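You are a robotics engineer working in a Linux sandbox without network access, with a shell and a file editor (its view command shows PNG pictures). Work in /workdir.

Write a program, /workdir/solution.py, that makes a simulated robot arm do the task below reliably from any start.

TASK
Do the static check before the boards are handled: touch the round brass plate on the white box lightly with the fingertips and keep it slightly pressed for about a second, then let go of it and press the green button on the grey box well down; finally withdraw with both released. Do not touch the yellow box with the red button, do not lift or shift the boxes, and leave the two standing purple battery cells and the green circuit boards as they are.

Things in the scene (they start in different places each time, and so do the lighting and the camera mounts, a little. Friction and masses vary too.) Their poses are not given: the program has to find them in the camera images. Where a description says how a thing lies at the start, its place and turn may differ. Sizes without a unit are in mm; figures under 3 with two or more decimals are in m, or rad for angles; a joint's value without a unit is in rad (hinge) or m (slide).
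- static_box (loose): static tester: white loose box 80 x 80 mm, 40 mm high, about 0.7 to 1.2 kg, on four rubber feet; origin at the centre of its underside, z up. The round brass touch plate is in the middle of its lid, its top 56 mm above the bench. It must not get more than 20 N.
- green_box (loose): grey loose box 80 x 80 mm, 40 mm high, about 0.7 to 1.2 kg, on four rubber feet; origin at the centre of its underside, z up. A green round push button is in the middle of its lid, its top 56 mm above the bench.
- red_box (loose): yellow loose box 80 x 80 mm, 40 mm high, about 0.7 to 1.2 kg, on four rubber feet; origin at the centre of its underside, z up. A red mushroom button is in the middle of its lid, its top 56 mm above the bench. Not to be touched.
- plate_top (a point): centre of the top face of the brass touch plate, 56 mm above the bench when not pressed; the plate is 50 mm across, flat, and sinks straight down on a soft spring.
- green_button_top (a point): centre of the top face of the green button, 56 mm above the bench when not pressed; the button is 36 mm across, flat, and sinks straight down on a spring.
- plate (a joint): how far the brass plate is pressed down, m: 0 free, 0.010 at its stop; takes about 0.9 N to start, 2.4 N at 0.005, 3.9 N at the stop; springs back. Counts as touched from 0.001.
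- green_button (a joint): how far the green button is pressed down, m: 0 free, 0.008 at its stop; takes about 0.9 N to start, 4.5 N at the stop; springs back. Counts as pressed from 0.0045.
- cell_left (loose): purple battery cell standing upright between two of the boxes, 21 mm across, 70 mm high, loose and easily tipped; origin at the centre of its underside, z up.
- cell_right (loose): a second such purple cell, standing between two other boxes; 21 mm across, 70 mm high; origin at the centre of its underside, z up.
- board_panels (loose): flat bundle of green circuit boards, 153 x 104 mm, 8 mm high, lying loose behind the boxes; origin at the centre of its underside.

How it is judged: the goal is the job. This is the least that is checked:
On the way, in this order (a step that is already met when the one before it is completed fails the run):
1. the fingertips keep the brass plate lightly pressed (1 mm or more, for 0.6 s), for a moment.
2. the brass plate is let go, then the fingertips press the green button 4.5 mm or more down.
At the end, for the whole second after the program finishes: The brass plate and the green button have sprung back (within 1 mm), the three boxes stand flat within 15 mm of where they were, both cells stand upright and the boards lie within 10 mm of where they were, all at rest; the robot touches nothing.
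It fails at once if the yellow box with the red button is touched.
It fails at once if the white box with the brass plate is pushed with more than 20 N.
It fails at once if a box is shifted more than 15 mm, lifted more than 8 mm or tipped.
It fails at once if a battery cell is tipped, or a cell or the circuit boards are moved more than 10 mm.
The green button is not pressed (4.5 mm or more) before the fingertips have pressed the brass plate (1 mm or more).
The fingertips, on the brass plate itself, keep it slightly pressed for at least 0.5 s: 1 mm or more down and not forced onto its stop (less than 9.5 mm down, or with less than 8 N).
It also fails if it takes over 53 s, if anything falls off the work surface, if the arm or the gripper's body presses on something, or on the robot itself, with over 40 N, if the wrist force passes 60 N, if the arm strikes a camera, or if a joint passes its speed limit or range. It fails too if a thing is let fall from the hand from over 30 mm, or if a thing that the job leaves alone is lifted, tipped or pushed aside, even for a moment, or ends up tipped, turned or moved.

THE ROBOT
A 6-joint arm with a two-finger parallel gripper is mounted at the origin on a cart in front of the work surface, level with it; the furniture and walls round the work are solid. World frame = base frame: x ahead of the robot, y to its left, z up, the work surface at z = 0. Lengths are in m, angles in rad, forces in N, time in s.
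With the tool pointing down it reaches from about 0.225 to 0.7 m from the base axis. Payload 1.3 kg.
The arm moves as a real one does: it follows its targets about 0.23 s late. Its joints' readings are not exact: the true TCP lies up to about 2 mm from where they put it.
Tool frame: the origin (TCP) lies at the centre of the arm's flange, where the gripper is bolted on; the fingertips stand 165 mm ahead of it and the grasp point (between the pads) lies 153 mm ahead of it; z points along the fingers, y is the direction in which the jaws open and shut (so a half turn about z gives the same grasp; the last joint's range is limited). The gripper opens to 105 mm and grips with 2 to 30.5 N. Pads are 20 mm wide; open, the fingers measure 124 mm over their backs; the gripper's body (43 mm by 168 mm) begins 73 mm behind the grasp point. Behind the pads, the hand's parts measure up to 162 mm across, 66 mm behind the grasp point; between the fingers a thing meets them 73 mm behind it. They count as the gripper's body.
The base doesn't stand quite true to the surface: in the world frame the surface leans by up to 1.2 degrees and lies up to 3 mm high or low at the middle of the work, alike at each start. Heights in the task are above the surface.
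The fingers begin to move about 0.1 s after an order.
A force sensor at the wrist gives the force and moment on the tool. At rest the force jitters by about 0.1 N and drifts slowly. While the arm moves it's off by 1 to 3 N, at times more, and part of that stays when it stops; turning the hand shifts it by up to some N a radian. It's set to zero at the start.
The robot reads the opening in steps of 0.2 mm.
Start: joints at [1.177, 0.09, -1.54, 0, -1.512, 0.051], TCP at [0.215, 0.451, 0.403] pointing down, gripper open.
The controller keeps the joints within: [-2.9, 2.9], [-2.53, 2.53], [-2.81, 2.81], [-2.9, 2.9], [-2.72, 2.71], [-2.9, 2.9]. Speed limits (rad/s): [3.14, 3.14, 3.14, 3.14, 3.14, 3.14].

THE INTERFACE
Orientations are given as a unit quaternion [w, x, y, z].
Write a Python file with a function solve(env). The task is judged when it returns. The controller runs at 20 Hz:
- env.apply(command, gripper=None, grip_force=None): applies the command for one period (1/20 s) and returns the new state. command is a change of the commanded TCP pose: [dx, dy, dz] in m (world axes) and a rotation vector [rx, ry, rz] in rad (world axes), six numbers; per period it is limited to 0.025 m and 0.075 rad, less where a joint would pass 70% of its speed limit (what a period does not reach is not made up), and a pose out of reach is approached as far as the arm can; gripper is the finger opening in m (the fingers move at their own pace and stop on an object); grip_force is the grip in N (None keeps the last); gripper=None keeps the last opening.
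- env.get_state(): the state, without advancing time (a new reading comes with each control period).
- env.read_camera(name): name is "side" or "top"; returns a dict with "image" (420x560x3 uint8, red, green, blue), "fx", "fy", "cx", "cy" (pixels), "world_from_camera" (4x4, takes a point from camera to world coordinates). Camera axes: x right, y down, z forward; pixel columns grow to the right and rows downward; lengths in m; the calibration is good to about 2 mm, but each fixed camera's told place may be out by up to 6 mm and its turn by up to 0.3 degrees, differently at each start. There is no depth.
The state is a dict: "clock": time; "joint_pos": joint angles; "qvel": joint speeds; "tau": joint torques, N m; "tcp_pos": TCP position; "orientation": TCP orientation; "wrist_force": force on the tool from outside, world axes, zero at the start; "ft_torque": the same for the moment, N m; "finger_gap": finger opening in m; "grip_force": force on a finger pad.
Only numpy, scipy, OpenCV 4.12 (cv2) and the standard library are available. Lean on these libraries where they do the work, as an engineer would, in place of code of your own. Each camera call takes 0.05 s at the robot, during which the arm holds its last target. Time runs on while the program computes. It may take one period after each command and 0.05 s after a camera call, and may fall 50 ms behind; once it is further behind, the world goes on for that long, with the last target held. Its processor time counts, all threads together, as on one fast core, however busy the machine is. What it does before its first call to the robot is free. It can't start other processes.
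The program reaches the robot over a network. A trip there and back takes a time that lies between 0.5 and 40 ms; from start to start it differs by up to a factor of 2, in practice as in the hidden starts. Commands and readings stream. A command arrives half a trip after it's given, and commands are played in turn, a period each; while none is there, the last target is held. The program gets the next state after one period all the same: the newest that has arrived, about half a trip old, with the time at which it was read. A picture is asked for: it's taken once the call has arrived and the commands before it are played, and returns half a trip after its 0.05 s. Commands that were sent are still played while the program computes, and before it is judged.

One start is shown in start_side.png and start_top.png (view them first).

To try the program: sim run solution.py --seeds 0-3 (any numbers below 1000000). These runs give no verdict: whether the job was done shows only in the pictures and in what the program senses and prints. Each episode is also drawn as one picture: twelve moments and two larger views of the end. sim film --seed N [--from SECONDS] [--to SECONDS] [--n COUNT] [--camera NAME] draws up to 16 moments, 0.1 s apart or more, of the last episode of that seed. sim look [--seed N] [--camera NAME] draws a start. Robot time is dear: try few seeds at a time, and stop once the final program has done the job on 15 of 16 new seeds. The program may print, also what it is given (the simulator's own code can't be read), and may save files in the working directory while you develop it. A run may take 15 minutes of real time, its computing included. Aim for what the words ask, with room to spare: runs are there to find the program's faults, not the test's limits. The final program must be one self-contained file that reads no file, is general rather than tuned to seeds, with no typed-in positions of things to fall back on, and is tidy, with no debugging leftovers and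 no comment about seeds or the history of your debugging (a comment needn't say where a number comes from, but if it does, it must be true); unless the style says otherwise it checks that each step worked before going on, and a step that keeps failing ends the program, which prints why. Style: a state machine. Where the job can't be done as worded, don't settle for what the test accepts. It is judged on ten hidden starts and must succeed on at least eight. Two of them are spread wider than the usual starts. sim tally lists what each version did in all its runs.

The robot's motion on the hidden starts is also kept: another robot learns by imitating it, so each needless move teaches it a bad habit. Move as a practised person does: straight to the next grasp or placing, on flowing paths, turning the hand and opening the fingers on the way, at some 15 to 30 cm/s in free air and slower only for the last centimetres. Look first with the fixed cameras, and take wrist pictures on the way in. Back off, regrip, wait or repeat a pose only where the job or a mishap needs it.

View /workdir/start_side.png

View /workdir/start_top.png

```bash
cd /workdir; ls -la; sim --help; sim run --help; sim look --help; sim film --help; nproc
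```

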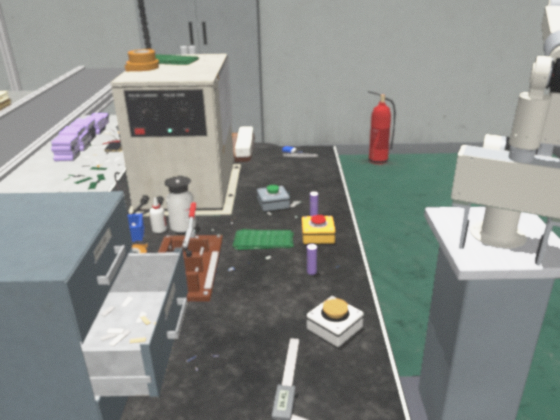

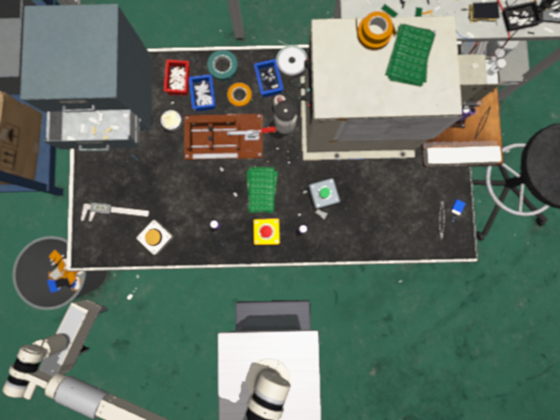

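```text
total 632
drwxr-xr-x  3 agent agent   4096 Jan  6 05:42 .
drwxr-xr-x 23 root  root    4096 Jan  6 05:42 ..
drwxr-xr-x  2 agent agent   4096 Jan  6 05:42 pics
-rw-r--r--  1 agent agent 332984 Jan  1  1970 start_side.png
-rw-r--r--  1 agent agent 297557 Jan  1  1970 start_top.png
usage: sim [-h] {run,look,film,tally} ...

positional arguments:
  {run,look,film,tally}

options:
  -h, --help            show this help message and exit
usage: sim run [-h] [--seeds SEEDS] [--film] program

positional arguments:
  program

options:
  -h, --help     show this help message and exit
  --seeds SEEDS
  --film
usage: sim look [-h] [--seed SEED] [--camera CAMERA]

options:
  -h, --help       show this help message and exit
  --seed SEED
  --camera CAMERA
usage: sim film [-h] [--seed SEED] [--from START] [--to STOP] [--n N]
                [--camera CAMERA]

options:
  -h, --help       show this help message and exit
  --seed SEED
  --from START
  --to STOP
  --n N
  --camera CAMERA
4
```

```bash
cd /workdir; for s in 1 2 3; do sim look --seed $s; done; ls pics
cat > grab.py <<'E'
import numpy as np, cv2, pickle, time
def solve(env):
    s=env.get_state(); print(s)
    d={n:env.read_camera(n) for n in ("top","side")}
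    for n in d: print({k:v for k,v in d[n].items() if k!='image'})
    import hashlib
    h=hashlib.md5(d['top']['image'].tobytes()).hexdigest()[:6]
    pickle.dump(d,open(f'/workdir/data_{h}.pkl','wb')); print(h)
E
sim run grab.py --seeds 0-1; ls . pics
```

```text
picture: /workdir/pics/look_1.png
picture: /workdir/pics/look_2.png
picture: /workdir/pics/look_3.png
look_1.png
look_2.png
look_3.png
seed 0: ran (1.47 s)
  peaks (forces smoothed over 0.04 s; joint_speed as a share of its limit): {'wrist_N': 0.02, 'joint_speed': 0.0}
  printed:
    {'clock': 0.0, 'joint_pos': array([ 1.17648195e+00,  9.09282304e-02, -1.54185294e+00,  1.22983950e-04,
           -1.51150218e+00,  5.04573500e-02]), 'qvel': array([ 0.001426  , -0.00097424, -0.00254221, -0.00105303, -0.0017366 ,
           -0.00010937]), 'tau': array([ 2.95465219e-02, -1.16368047e+01,  8.26005555e+00, -3.41456458e-01,
            5.26062426e-03,  3.27008757e-03]), 'tcp_pos': array([0.21503861, 0.45115158, 0.40192169]), 'orientation': array([ 7.24339042e-04,  8.45652399e-01,  5.33732337e-01, -1.13536519e-03]), 'wrist_force': array([0., 0., 0.]), 'ft_torque': array([-7.16788182e-05, -1.00854387e-03,  6.10078677e-04]), 'grip_force': 0.0, 'finger_gap': 0.10505}
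    {'fx': 423.05434037341763, 'fy': 423.05434037341763, 'cx': 279.9932974092831, 'cy': 207.59191845262868, 'world_from_camera': array([[ 0.00265664, -0.99369247,  0.1121081 ,  0.41729055],
           [-0.99994024, -0.00382859, -0.01023972, -0.01720221],
           [ 0.01060435, -0.1120742 , -0.99364326,  1.37248419],
           [ 0.        ,  0.        ,  0.        ,  1.        ]])}
    {'fx': 501.72287377410214, 'fy': 501.72287377410214, 'cx': 289.9067105102485, 'cy': 208.99980078620095, 'world_from_camera': array([[-0.99992373,  0.01162194,  0.00417812,  0.54042002],
           [ 0.00130646,  0.43594734, -0.89997123,  1.13901036],
           [-0.01228086, -0.89989713, -0.43592928,  0.64665158],
           [ 0.        ,  0.        ,  0.        ,  1.        ]])}
    fc8e46
seed 1: ran (1.46 s)
  peaks (forces smoothed over 0.04 s; joint_speed as a share of its limit): {'wrist_N': 0.02, 'joint_speed': 0.0}
  printed:
    {'clock': 0.0, 'joint_pos': array([ 1.17650177e+00,  9.09463944e-02, -1.54188058e+00,  1.03255370e-04,
           -1.51149658e+00,  5.05097748e-02]), 'qvel': array([-4.78623639e-04,  3.68389693e-04, -2.13598215e-03, -2.13642311e-05,
            3.56337444e-03,  2.29382826e-03]), 'tau': array([ 3.13098323e-02, -1.16474675e+01,  8.26408004e+00, -3.40248892e-01,
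            1.42460617e-02,  7.58971585e-03]), 'tcp_pos': array([0.21503178, 0.45115479, 0.40190034]), 'orientation': array([ 7.44004654e-04,  8.45660759e-01,  5.33719040e-01, -1.14610698e-03]), 'wrist_force': array([0., 0., 0.]), 'ft_torque': array([0.0116896 , 0.00779262, 0.00440477]), 'grip_force': 0.0, 'finger_gap': 0.10505}
    {'fx': 423.05434037341763, 'fy': 423.05434037341763, 'cx': 279.9932974092831, 'cy': 207.59191845262868, 'world_from_camera': array([[-0.019251  , -0.99596883,  0.08760985,  0.4170678 ],
           [-0.9997215 ,  0.01797882, -0.01528703, -0.02793164],
           [ 0.01365029, -0.08787974, -0.99603756,  1.36809413],
           [ 0.        ,  0.        ,  0.        ,  1.        ]])}
    {'fx': 501.72287377410214, 'fy': 501.72287377410214, 'cx': 289.9067105102485, 'cy': 208.99980078620095, 'world_from_camera': array([[-0.9998282 ,  0.0145145 , -0.01152824,  0.55799701],
           [ 0.01684375,  0.45185497, -0.89193238,  1.14420488],
           [-0.00773686, -0.89197333, -0.45202182,  0.66981359],
           [ 0.        ,  0.        ,  0.        ,  1.        ]])}
    c2f973
2 run
.:
data_c2f973.pkl
data_fc8e46.pkl
grab.py
pics
start_side.png
start_top.png

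pics:
look_1.png
look_2.png
look_3.png
```

View /workdir/pics/look_1.png

View /workdir/pics/look_2.png

View /workdir/pics/look_3.png

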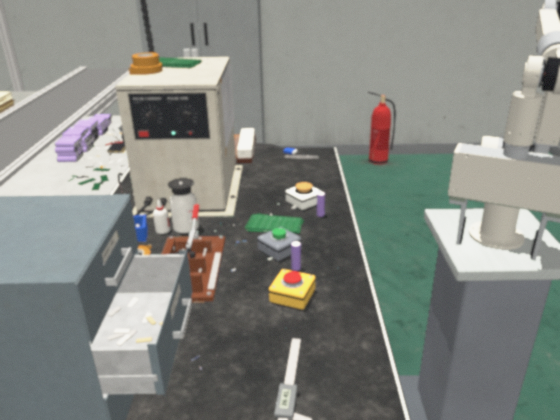

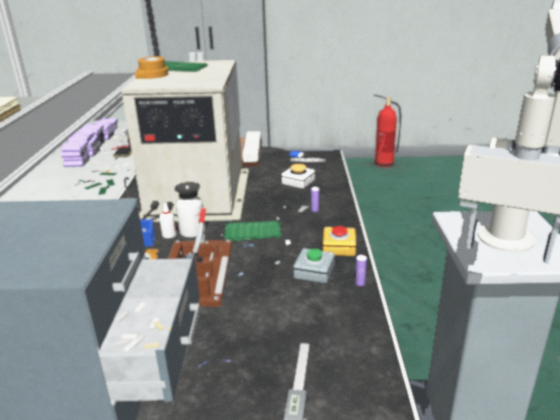

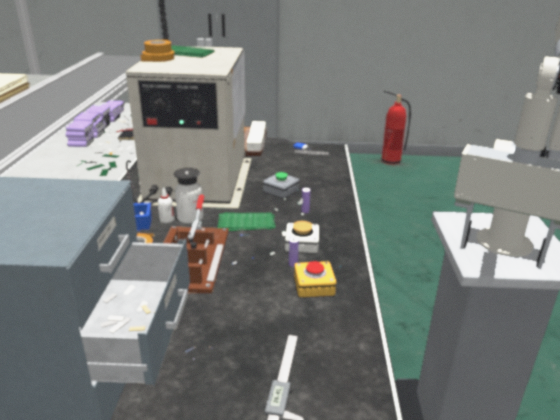

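```bash
cd /workdir; mkdir -p looks; for s in $(seq 0 23); do for c in top side; do p=$(sim look --seed $s --camera $c | sed 's/picture: //'); cp $p looks/${c}_$s.png; done; done; ls pics; python3 -c "
import cv2,numpy as np
ims=[cv2.imread(f'looks/top_{s}.png') for s in range(24)]
print(ims[0].shape)
c=[i[110:290,60:500] for i in ims]
cv2.imwrite('m.png',np.vstack([np.hstack(c[i:i+4]) for i in range(0,24,4)]))
import pickle
d=pickle.load(open('data_fc8e46.pkl','rb'))
print(np.abs(d['top']['image'][...,::-1].astype(int)-ims[0]).mean())
"
```

View /workdir/m.png

```text
look_1.png
look_10.png
look_11.png
look_12.png
look_13.png
look_14.png
look_15.png
look_16.png
look_17.png
look_18.png
look_19.png
look_2.png
look_20.png
look_21.png
look_22.png
look_23.png
look_24.png
look_25.png
look_26.png
look_27.png
look_28.png
look_29.png
look_3.png
look_30.png
look_31.png
look_32.png
look_33.png
look_34.png
look_35.png
look_36.png
look_37.png
look_38.png
look_39.png
look_4.png
look_40.png
look_41.png
look_42.png
look_43.png
look_44.png
look_45.png
look_46.png
look_47.png
look_48.png
look_49.png
look_5.png
look_50.png
look_51.png
look_6.png
look_7.png
look_8.png
look_9.png
(420, 560, 3)
0.5922534013605442
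```

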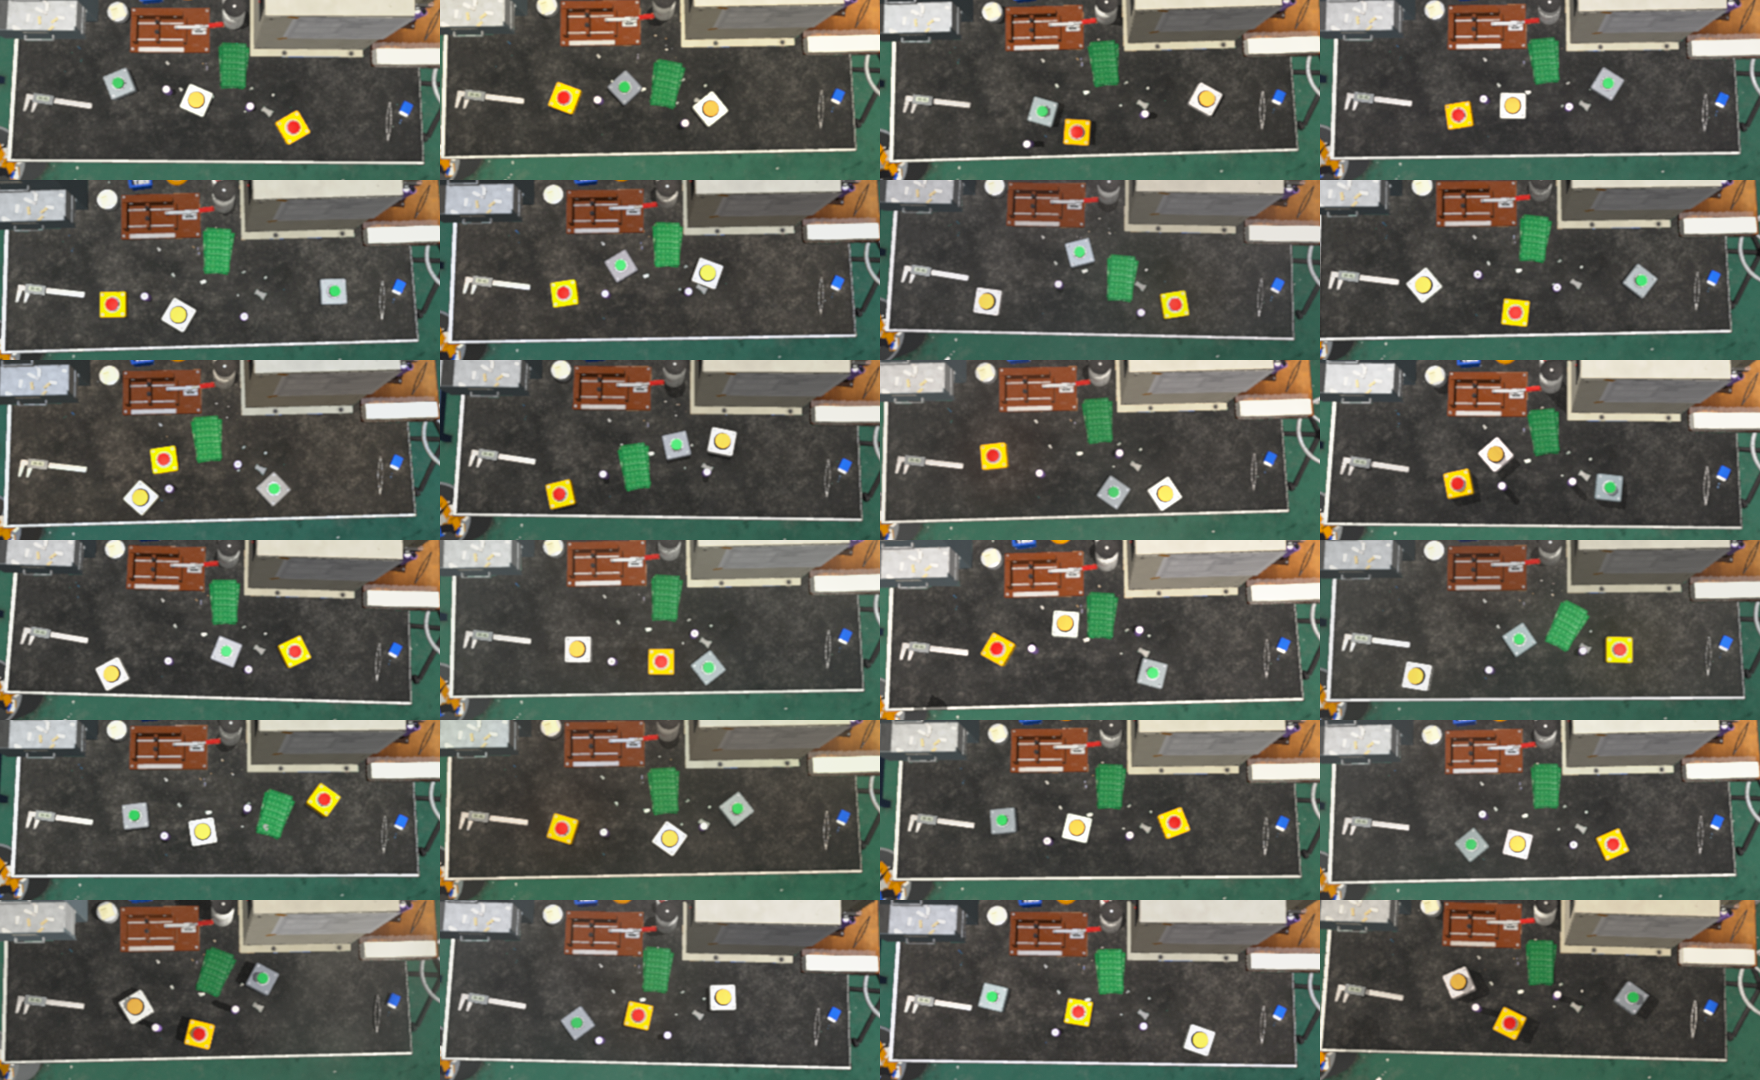

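```bash
cd /workdir; python3 -c "
import cv2,numpy as np
R=[]
for s in (0,5,20,2):
  a=cv2.imread(f'looks/side_{s}.png')[160:340,220:380]
  R.append(cv2.resize(a,None,fx=3,fy=3,interpolation=cv2.INTER_CUBIC))
T=[cv2.resize(cv2.imread(f'looks/top_{s}.png')[160:270,140:380],None,fx=4,fy=4,interpolation=cv2.INTER_CUBIC) for s in (0,5,20,23)]
cv2.imwrite('m.png',np.vstack([np.hstack(R),np.hstack(T[:2]),np.hstack(T[2:])]))
c=[cv2.imread(f'looks/side_{s}.png')[150:370,200:400] for s in range(24)]
cv2.imwrite('m2.png',np.vstack([np.hstack(c[i:i+8]) for i in range(0,24,8)]))
"
```

View /workdir/m.png

View /workdir/m2.png

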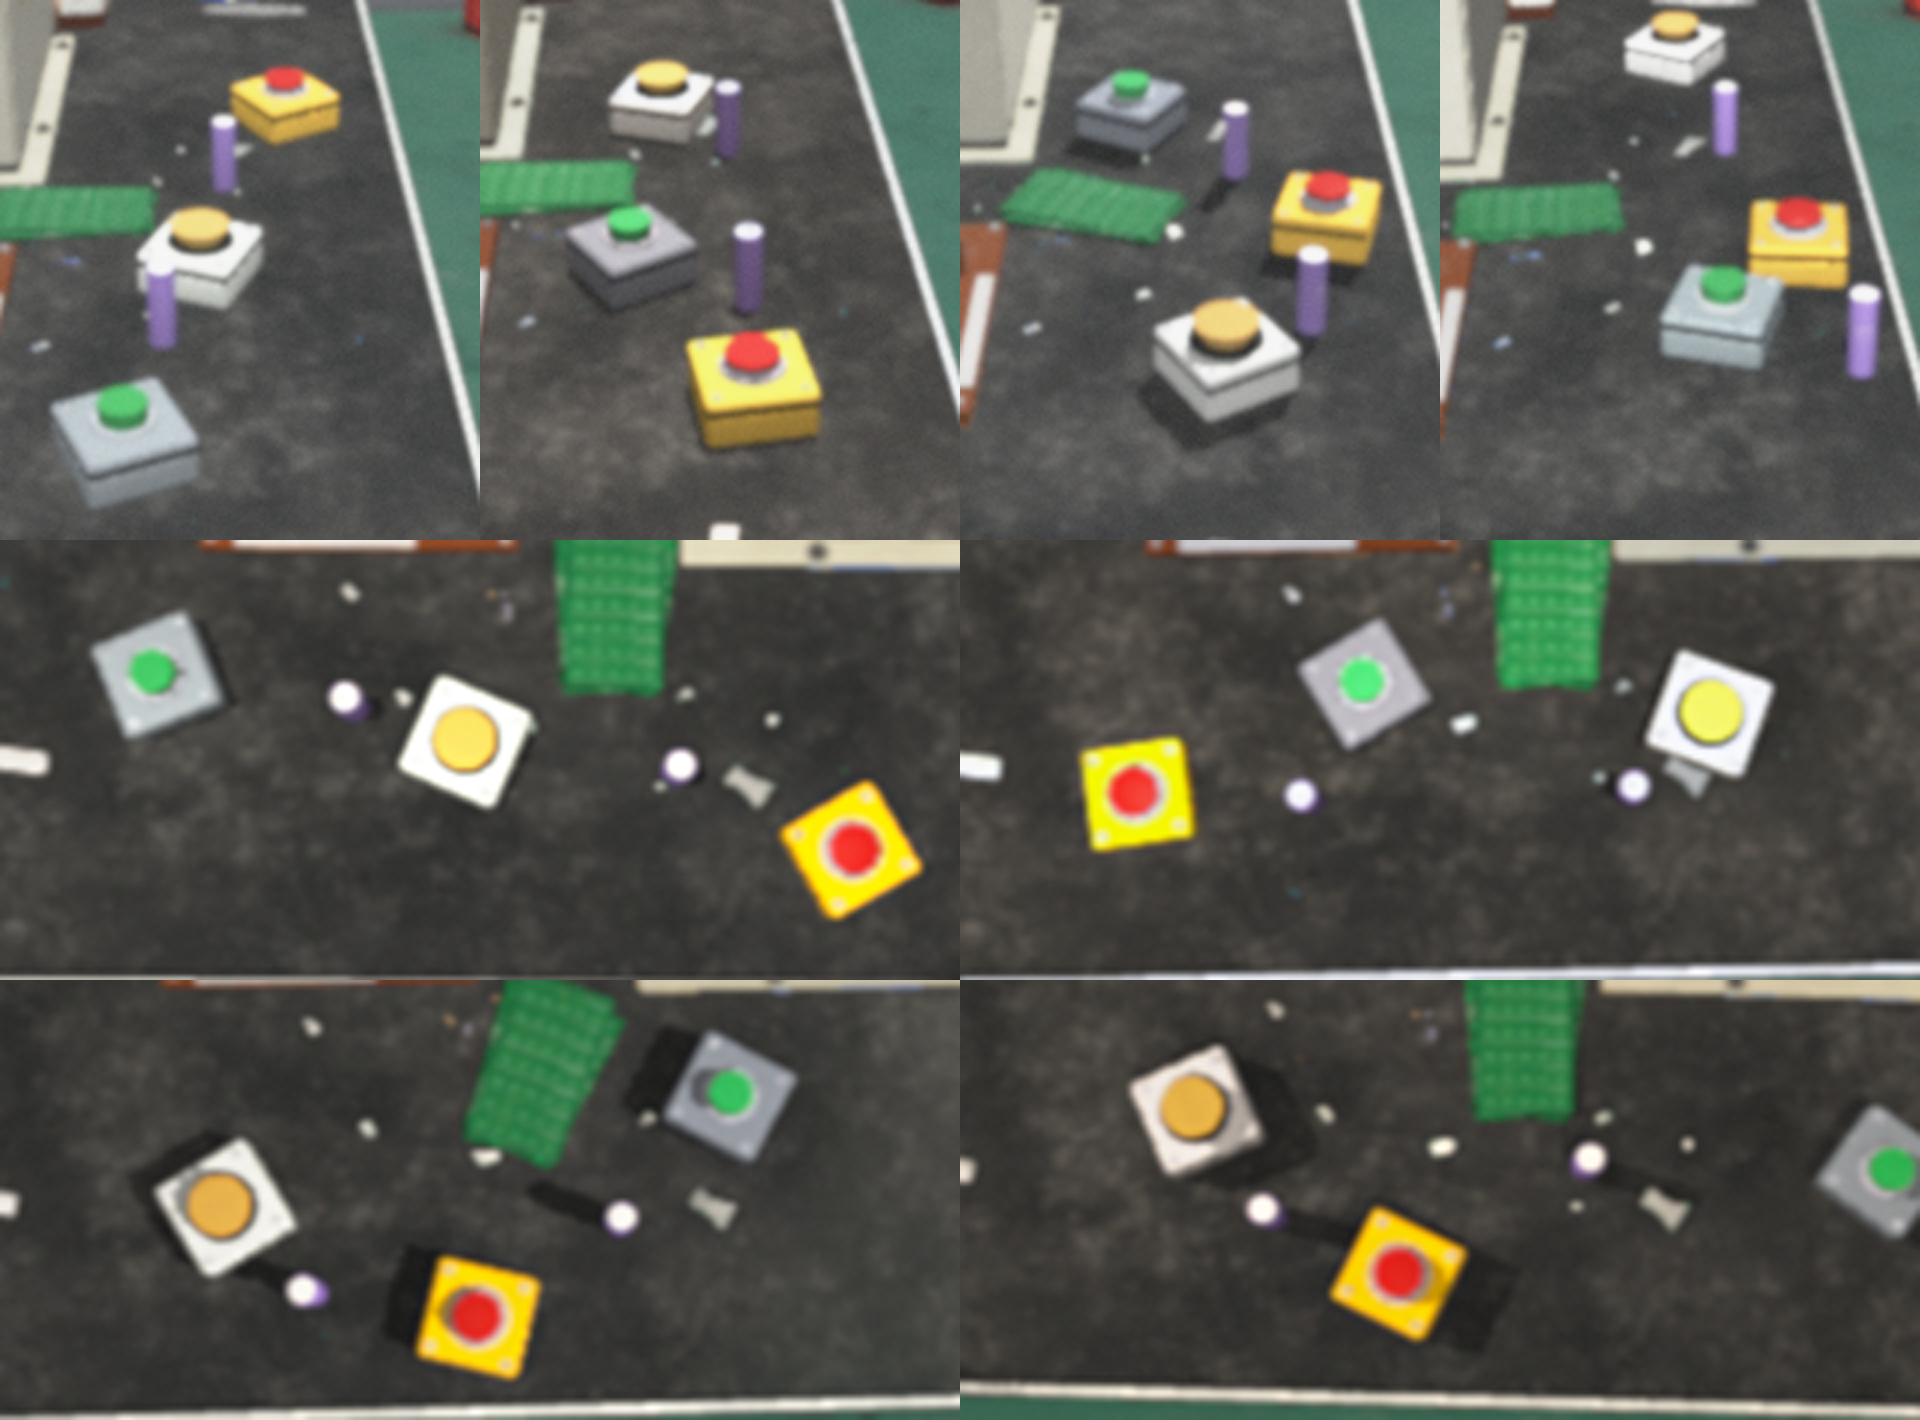

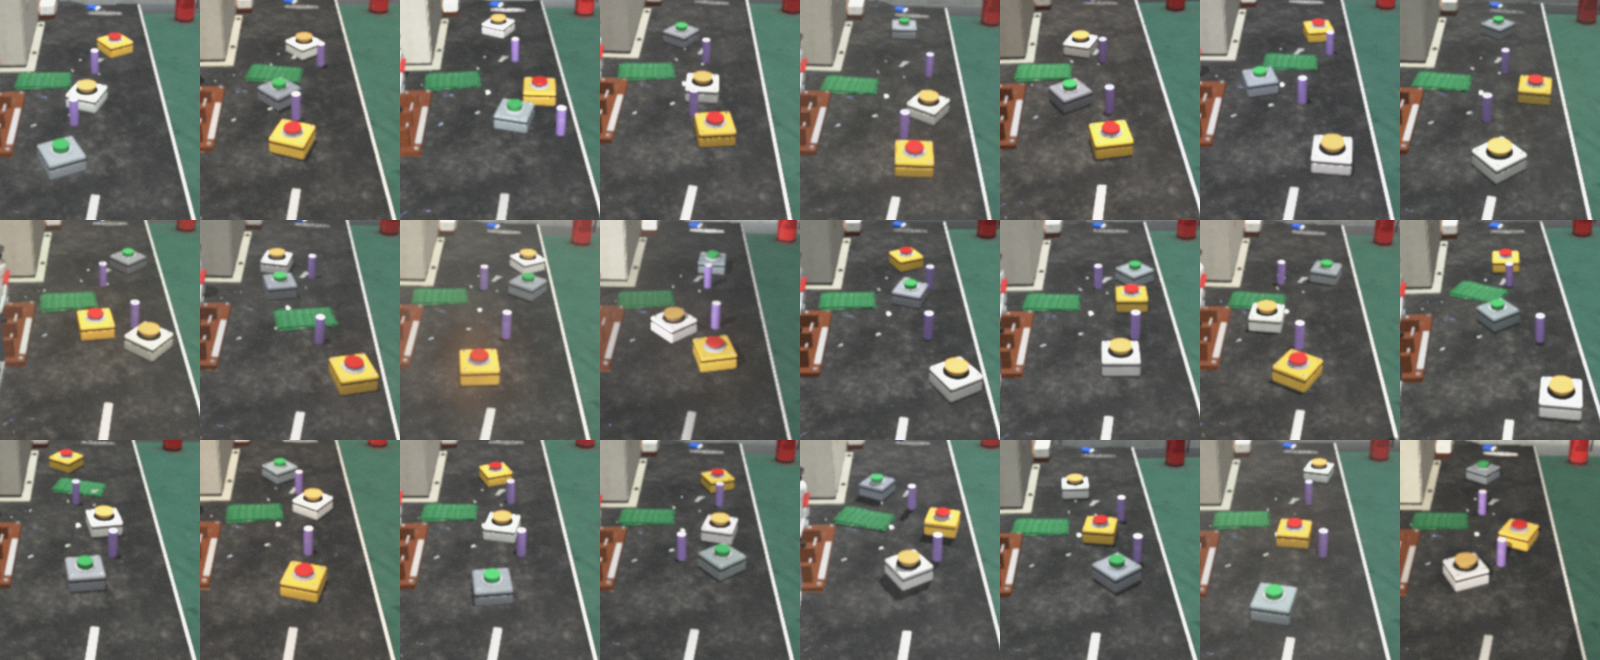

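```bash
cd /workdir; cat > vis.py <<'E'
from dataclasses import dataclass
from typing import Callable

import cv2
import numpy as np
from scipy.optimize import least_squares

CAP_TOP = 0.056            # top of the plate and of the button above the bench
CAP_MIDDLE = 0.053         # height of the middle of a cap's outline in a slanted view
REACH = (0.225, 0.72)


@dataclass(frozen=True)
class Cap:
    """A round, sprung cap in the lid of a box."""
    name: str
    radius: float
    tint: Callable         # how strongly pixels (r, g, b) show the cap's colour


PLATE = Cap("brass plate", 0.025, lambda r, g, b: np.minimum(r, g) - b)
BUTTON = Cap("green button", 0.018, lambda r, g, b: g - np.maximum(r, b))


class View:
    """A picture with its camera's geometry."""

    def __init__(self, shot):
        self.image = shot["image"].astype(np.float32)
        self.focal = np.array([shot["fx"], shot["fy"]])
        self.centre = np.array([shot["cx"], shot["cy"]])
        pose = np.asarray(shot["world_from_camera"])
        self.axes, self.origin = pose[:3, :3], pose[:3, 3]

    def project(self, points):
        local = (np.asarray(points) - self.origin) @ self.axes
        return local[..., :2] / local[..., 2:] * self.focal + self.centre

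    def lift(self, pixel, height):
        """The world point at this height that the pixel shows."""
        ray = self.axes @ np.append((pixel - self.centre) / self.focal, 1.0)
        return self.origin + ray * (height - self.origin[2]) / ray[2]

    def rings(self, point, radii):
        """Colours on level circles round a world point, one row for each radius."""
        angles = np.linspace(0, 2 * np.pi, 32, endpoint=False)
        circle = np.column_stack([np.cos(angles), np.sin(angles), np.zeros_like(angles)])
        pixels = self.project(point + np.multiply.outer(radii, circle))
        return cv2.remap(self.image, pixels.astype(np.float32), None, cv2.INTER_LINEAR)

    def blobs(self, cap):
        """Patches of the cap's colour, as (centre pixel, area as a share of the cap's)."""
        tint = cap.tint(*cv2.split(cv2.GaussianBlur(self.image, (0, 0), 0.7)))
        for level in (25, 40, 60, 85):
            count, labels, stats, centres = cv2.connectedComponentsWithStats(
                (tint > level).astype(np.uint8))
            for i in range(1, count):
                x, y, w, h, area = stats[i]
                if not 20 < area < 1000:
                    continue
                window = np.s_[y:y + h, x:x + w]
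                patch = np.where(labels[window] == i, tint[window], 0)
                if level < 0.35 * patch.max():
                    continue
                ...
E
cat > t.py <<'E'
import cv2,numpy as np,pickle
for s in range(24):
    im=cv2.imread(f'looks/top_{s}.png')[...,::-1].astype(np.float32)
    r,g,b=cv2.split(cv2.GaussianBlur(im,(0,0),.7))
    out=[]
    for t in (np.minimum(r,g)-b,g-np.maximum(r,b)):
        n,l,st,c=cv2.connectedComponentsWithStats((t>45).astype(np.uint8))
        for i in range(1,n):
            if 60<st[i,4]<330 and 165<c[i,1]<270 and 90<c[i,0]<440 and abs(st[i,2]-st[i,3])<4:
                x,y=np.round(c[i]).astype(int)
                out.append((int(st[i,4]),im[y,x].astype(int).tolist(),im[y,x+11].astype(int).tolist()))
    print(s,out)
E
python3 t.py
```

```text
0 [(214, [253, 231, 102], [255, 255, 254]), (97, [71, 206, 106], [194, 202, 204])]
1 [(209, [250, 209, 87], [255, 255, 255]), (104, [62, 209, 95], [175, 176, 180])]
2 [(209, [251, 220, 90], [250, 247, 244]), (98, [85, 219, 118], [185, 196, 194])]
3 [(205, [252, 226, 98], [255, 255, 255]), (96, [81, 228, 122], [191, 194, 200])]
4 [(221, [247, 241, 103], [247, 248, 250]), (98, [65, 223, 109], [125, 129, 129])]
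5 [(210, [245, 246, 105], [247, 248, 252]), (95, [87, 239, 130], [195, 190, 198])]
6 [(198, [242, 218, 95], [239, 238, 239]), (92, [85, 228, 127], [187, 195, 204])]
7 [(218, [249, 240, 106], [250, 249, 250]), (106, [72, 230, 119], [177, 185, 187])]
8 [(215, [245, 235, 95], [245, 247, 251]), (99, [82, 236, 121], [187, 184, 182])]
9 [(199, [247, 225, 92], [246, 246, 246]), (99, [87, 234, 128], [174, 178, 186])]
10 [(207, [254, 240, 107], [255, 255, 255]), (84, [83, 204, 113], [177, 181, 183])]
11 [(196, [240, 197, 80], [255, 255, 255]), (101, [55, 205, 101], [131, 141, 143])]
12 [(208, [250, 233, 106], [250, 250, 250]), (91, [101, 240, 145], [217, 219, 227])]
13 [(210, [252, 228, 100], [252, 251, 250]), (101, [93, 225, 131], [185, 198, 198])]
14 [(212, [253, 227, 95], [255, 255, 254]), (109, [94, 240, 132], [197, 205, 204])]
15 [(212, [243, 220, 93], [232, 232, 232]), (96, [82, 225, 119], [184, 201, 201])]
16 [(216, [249, 247, 108], [250, 251, 252]), (97, [59, 209, 101], [193, 197, 202])]
17 [(213, [247, 231, 100], [246, 248, 252]), (106, [71, 211, 101], [185, 193, 185])]
18 [(204, [252, 224, 90], [255, 255, 255]), (99, [68, 221, 107], [174, 182, 184])]
19 [(208, [252, 238, 107], [255, 255, 255]), (94, [79, 207, 114], [176, 188, 185])]
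20 [(198, [230, 177, 76], [228, 227, 219]), (92, [53, 192, 95], [152, 157, 164])]
21 [(196, [251, 236, 105], [241, 241, 242]), (89, [74, 198, 108], [177, 181, 189])]
22 [(210, [248, 242, 102], [247, 246, 249]), (102, [74, 235, 122], [209, 221, 221])]
23 [(201, [229, 178, 72], [173, 163, 155]), (95, [49, 179, 82], [149, 150, 151])]
```

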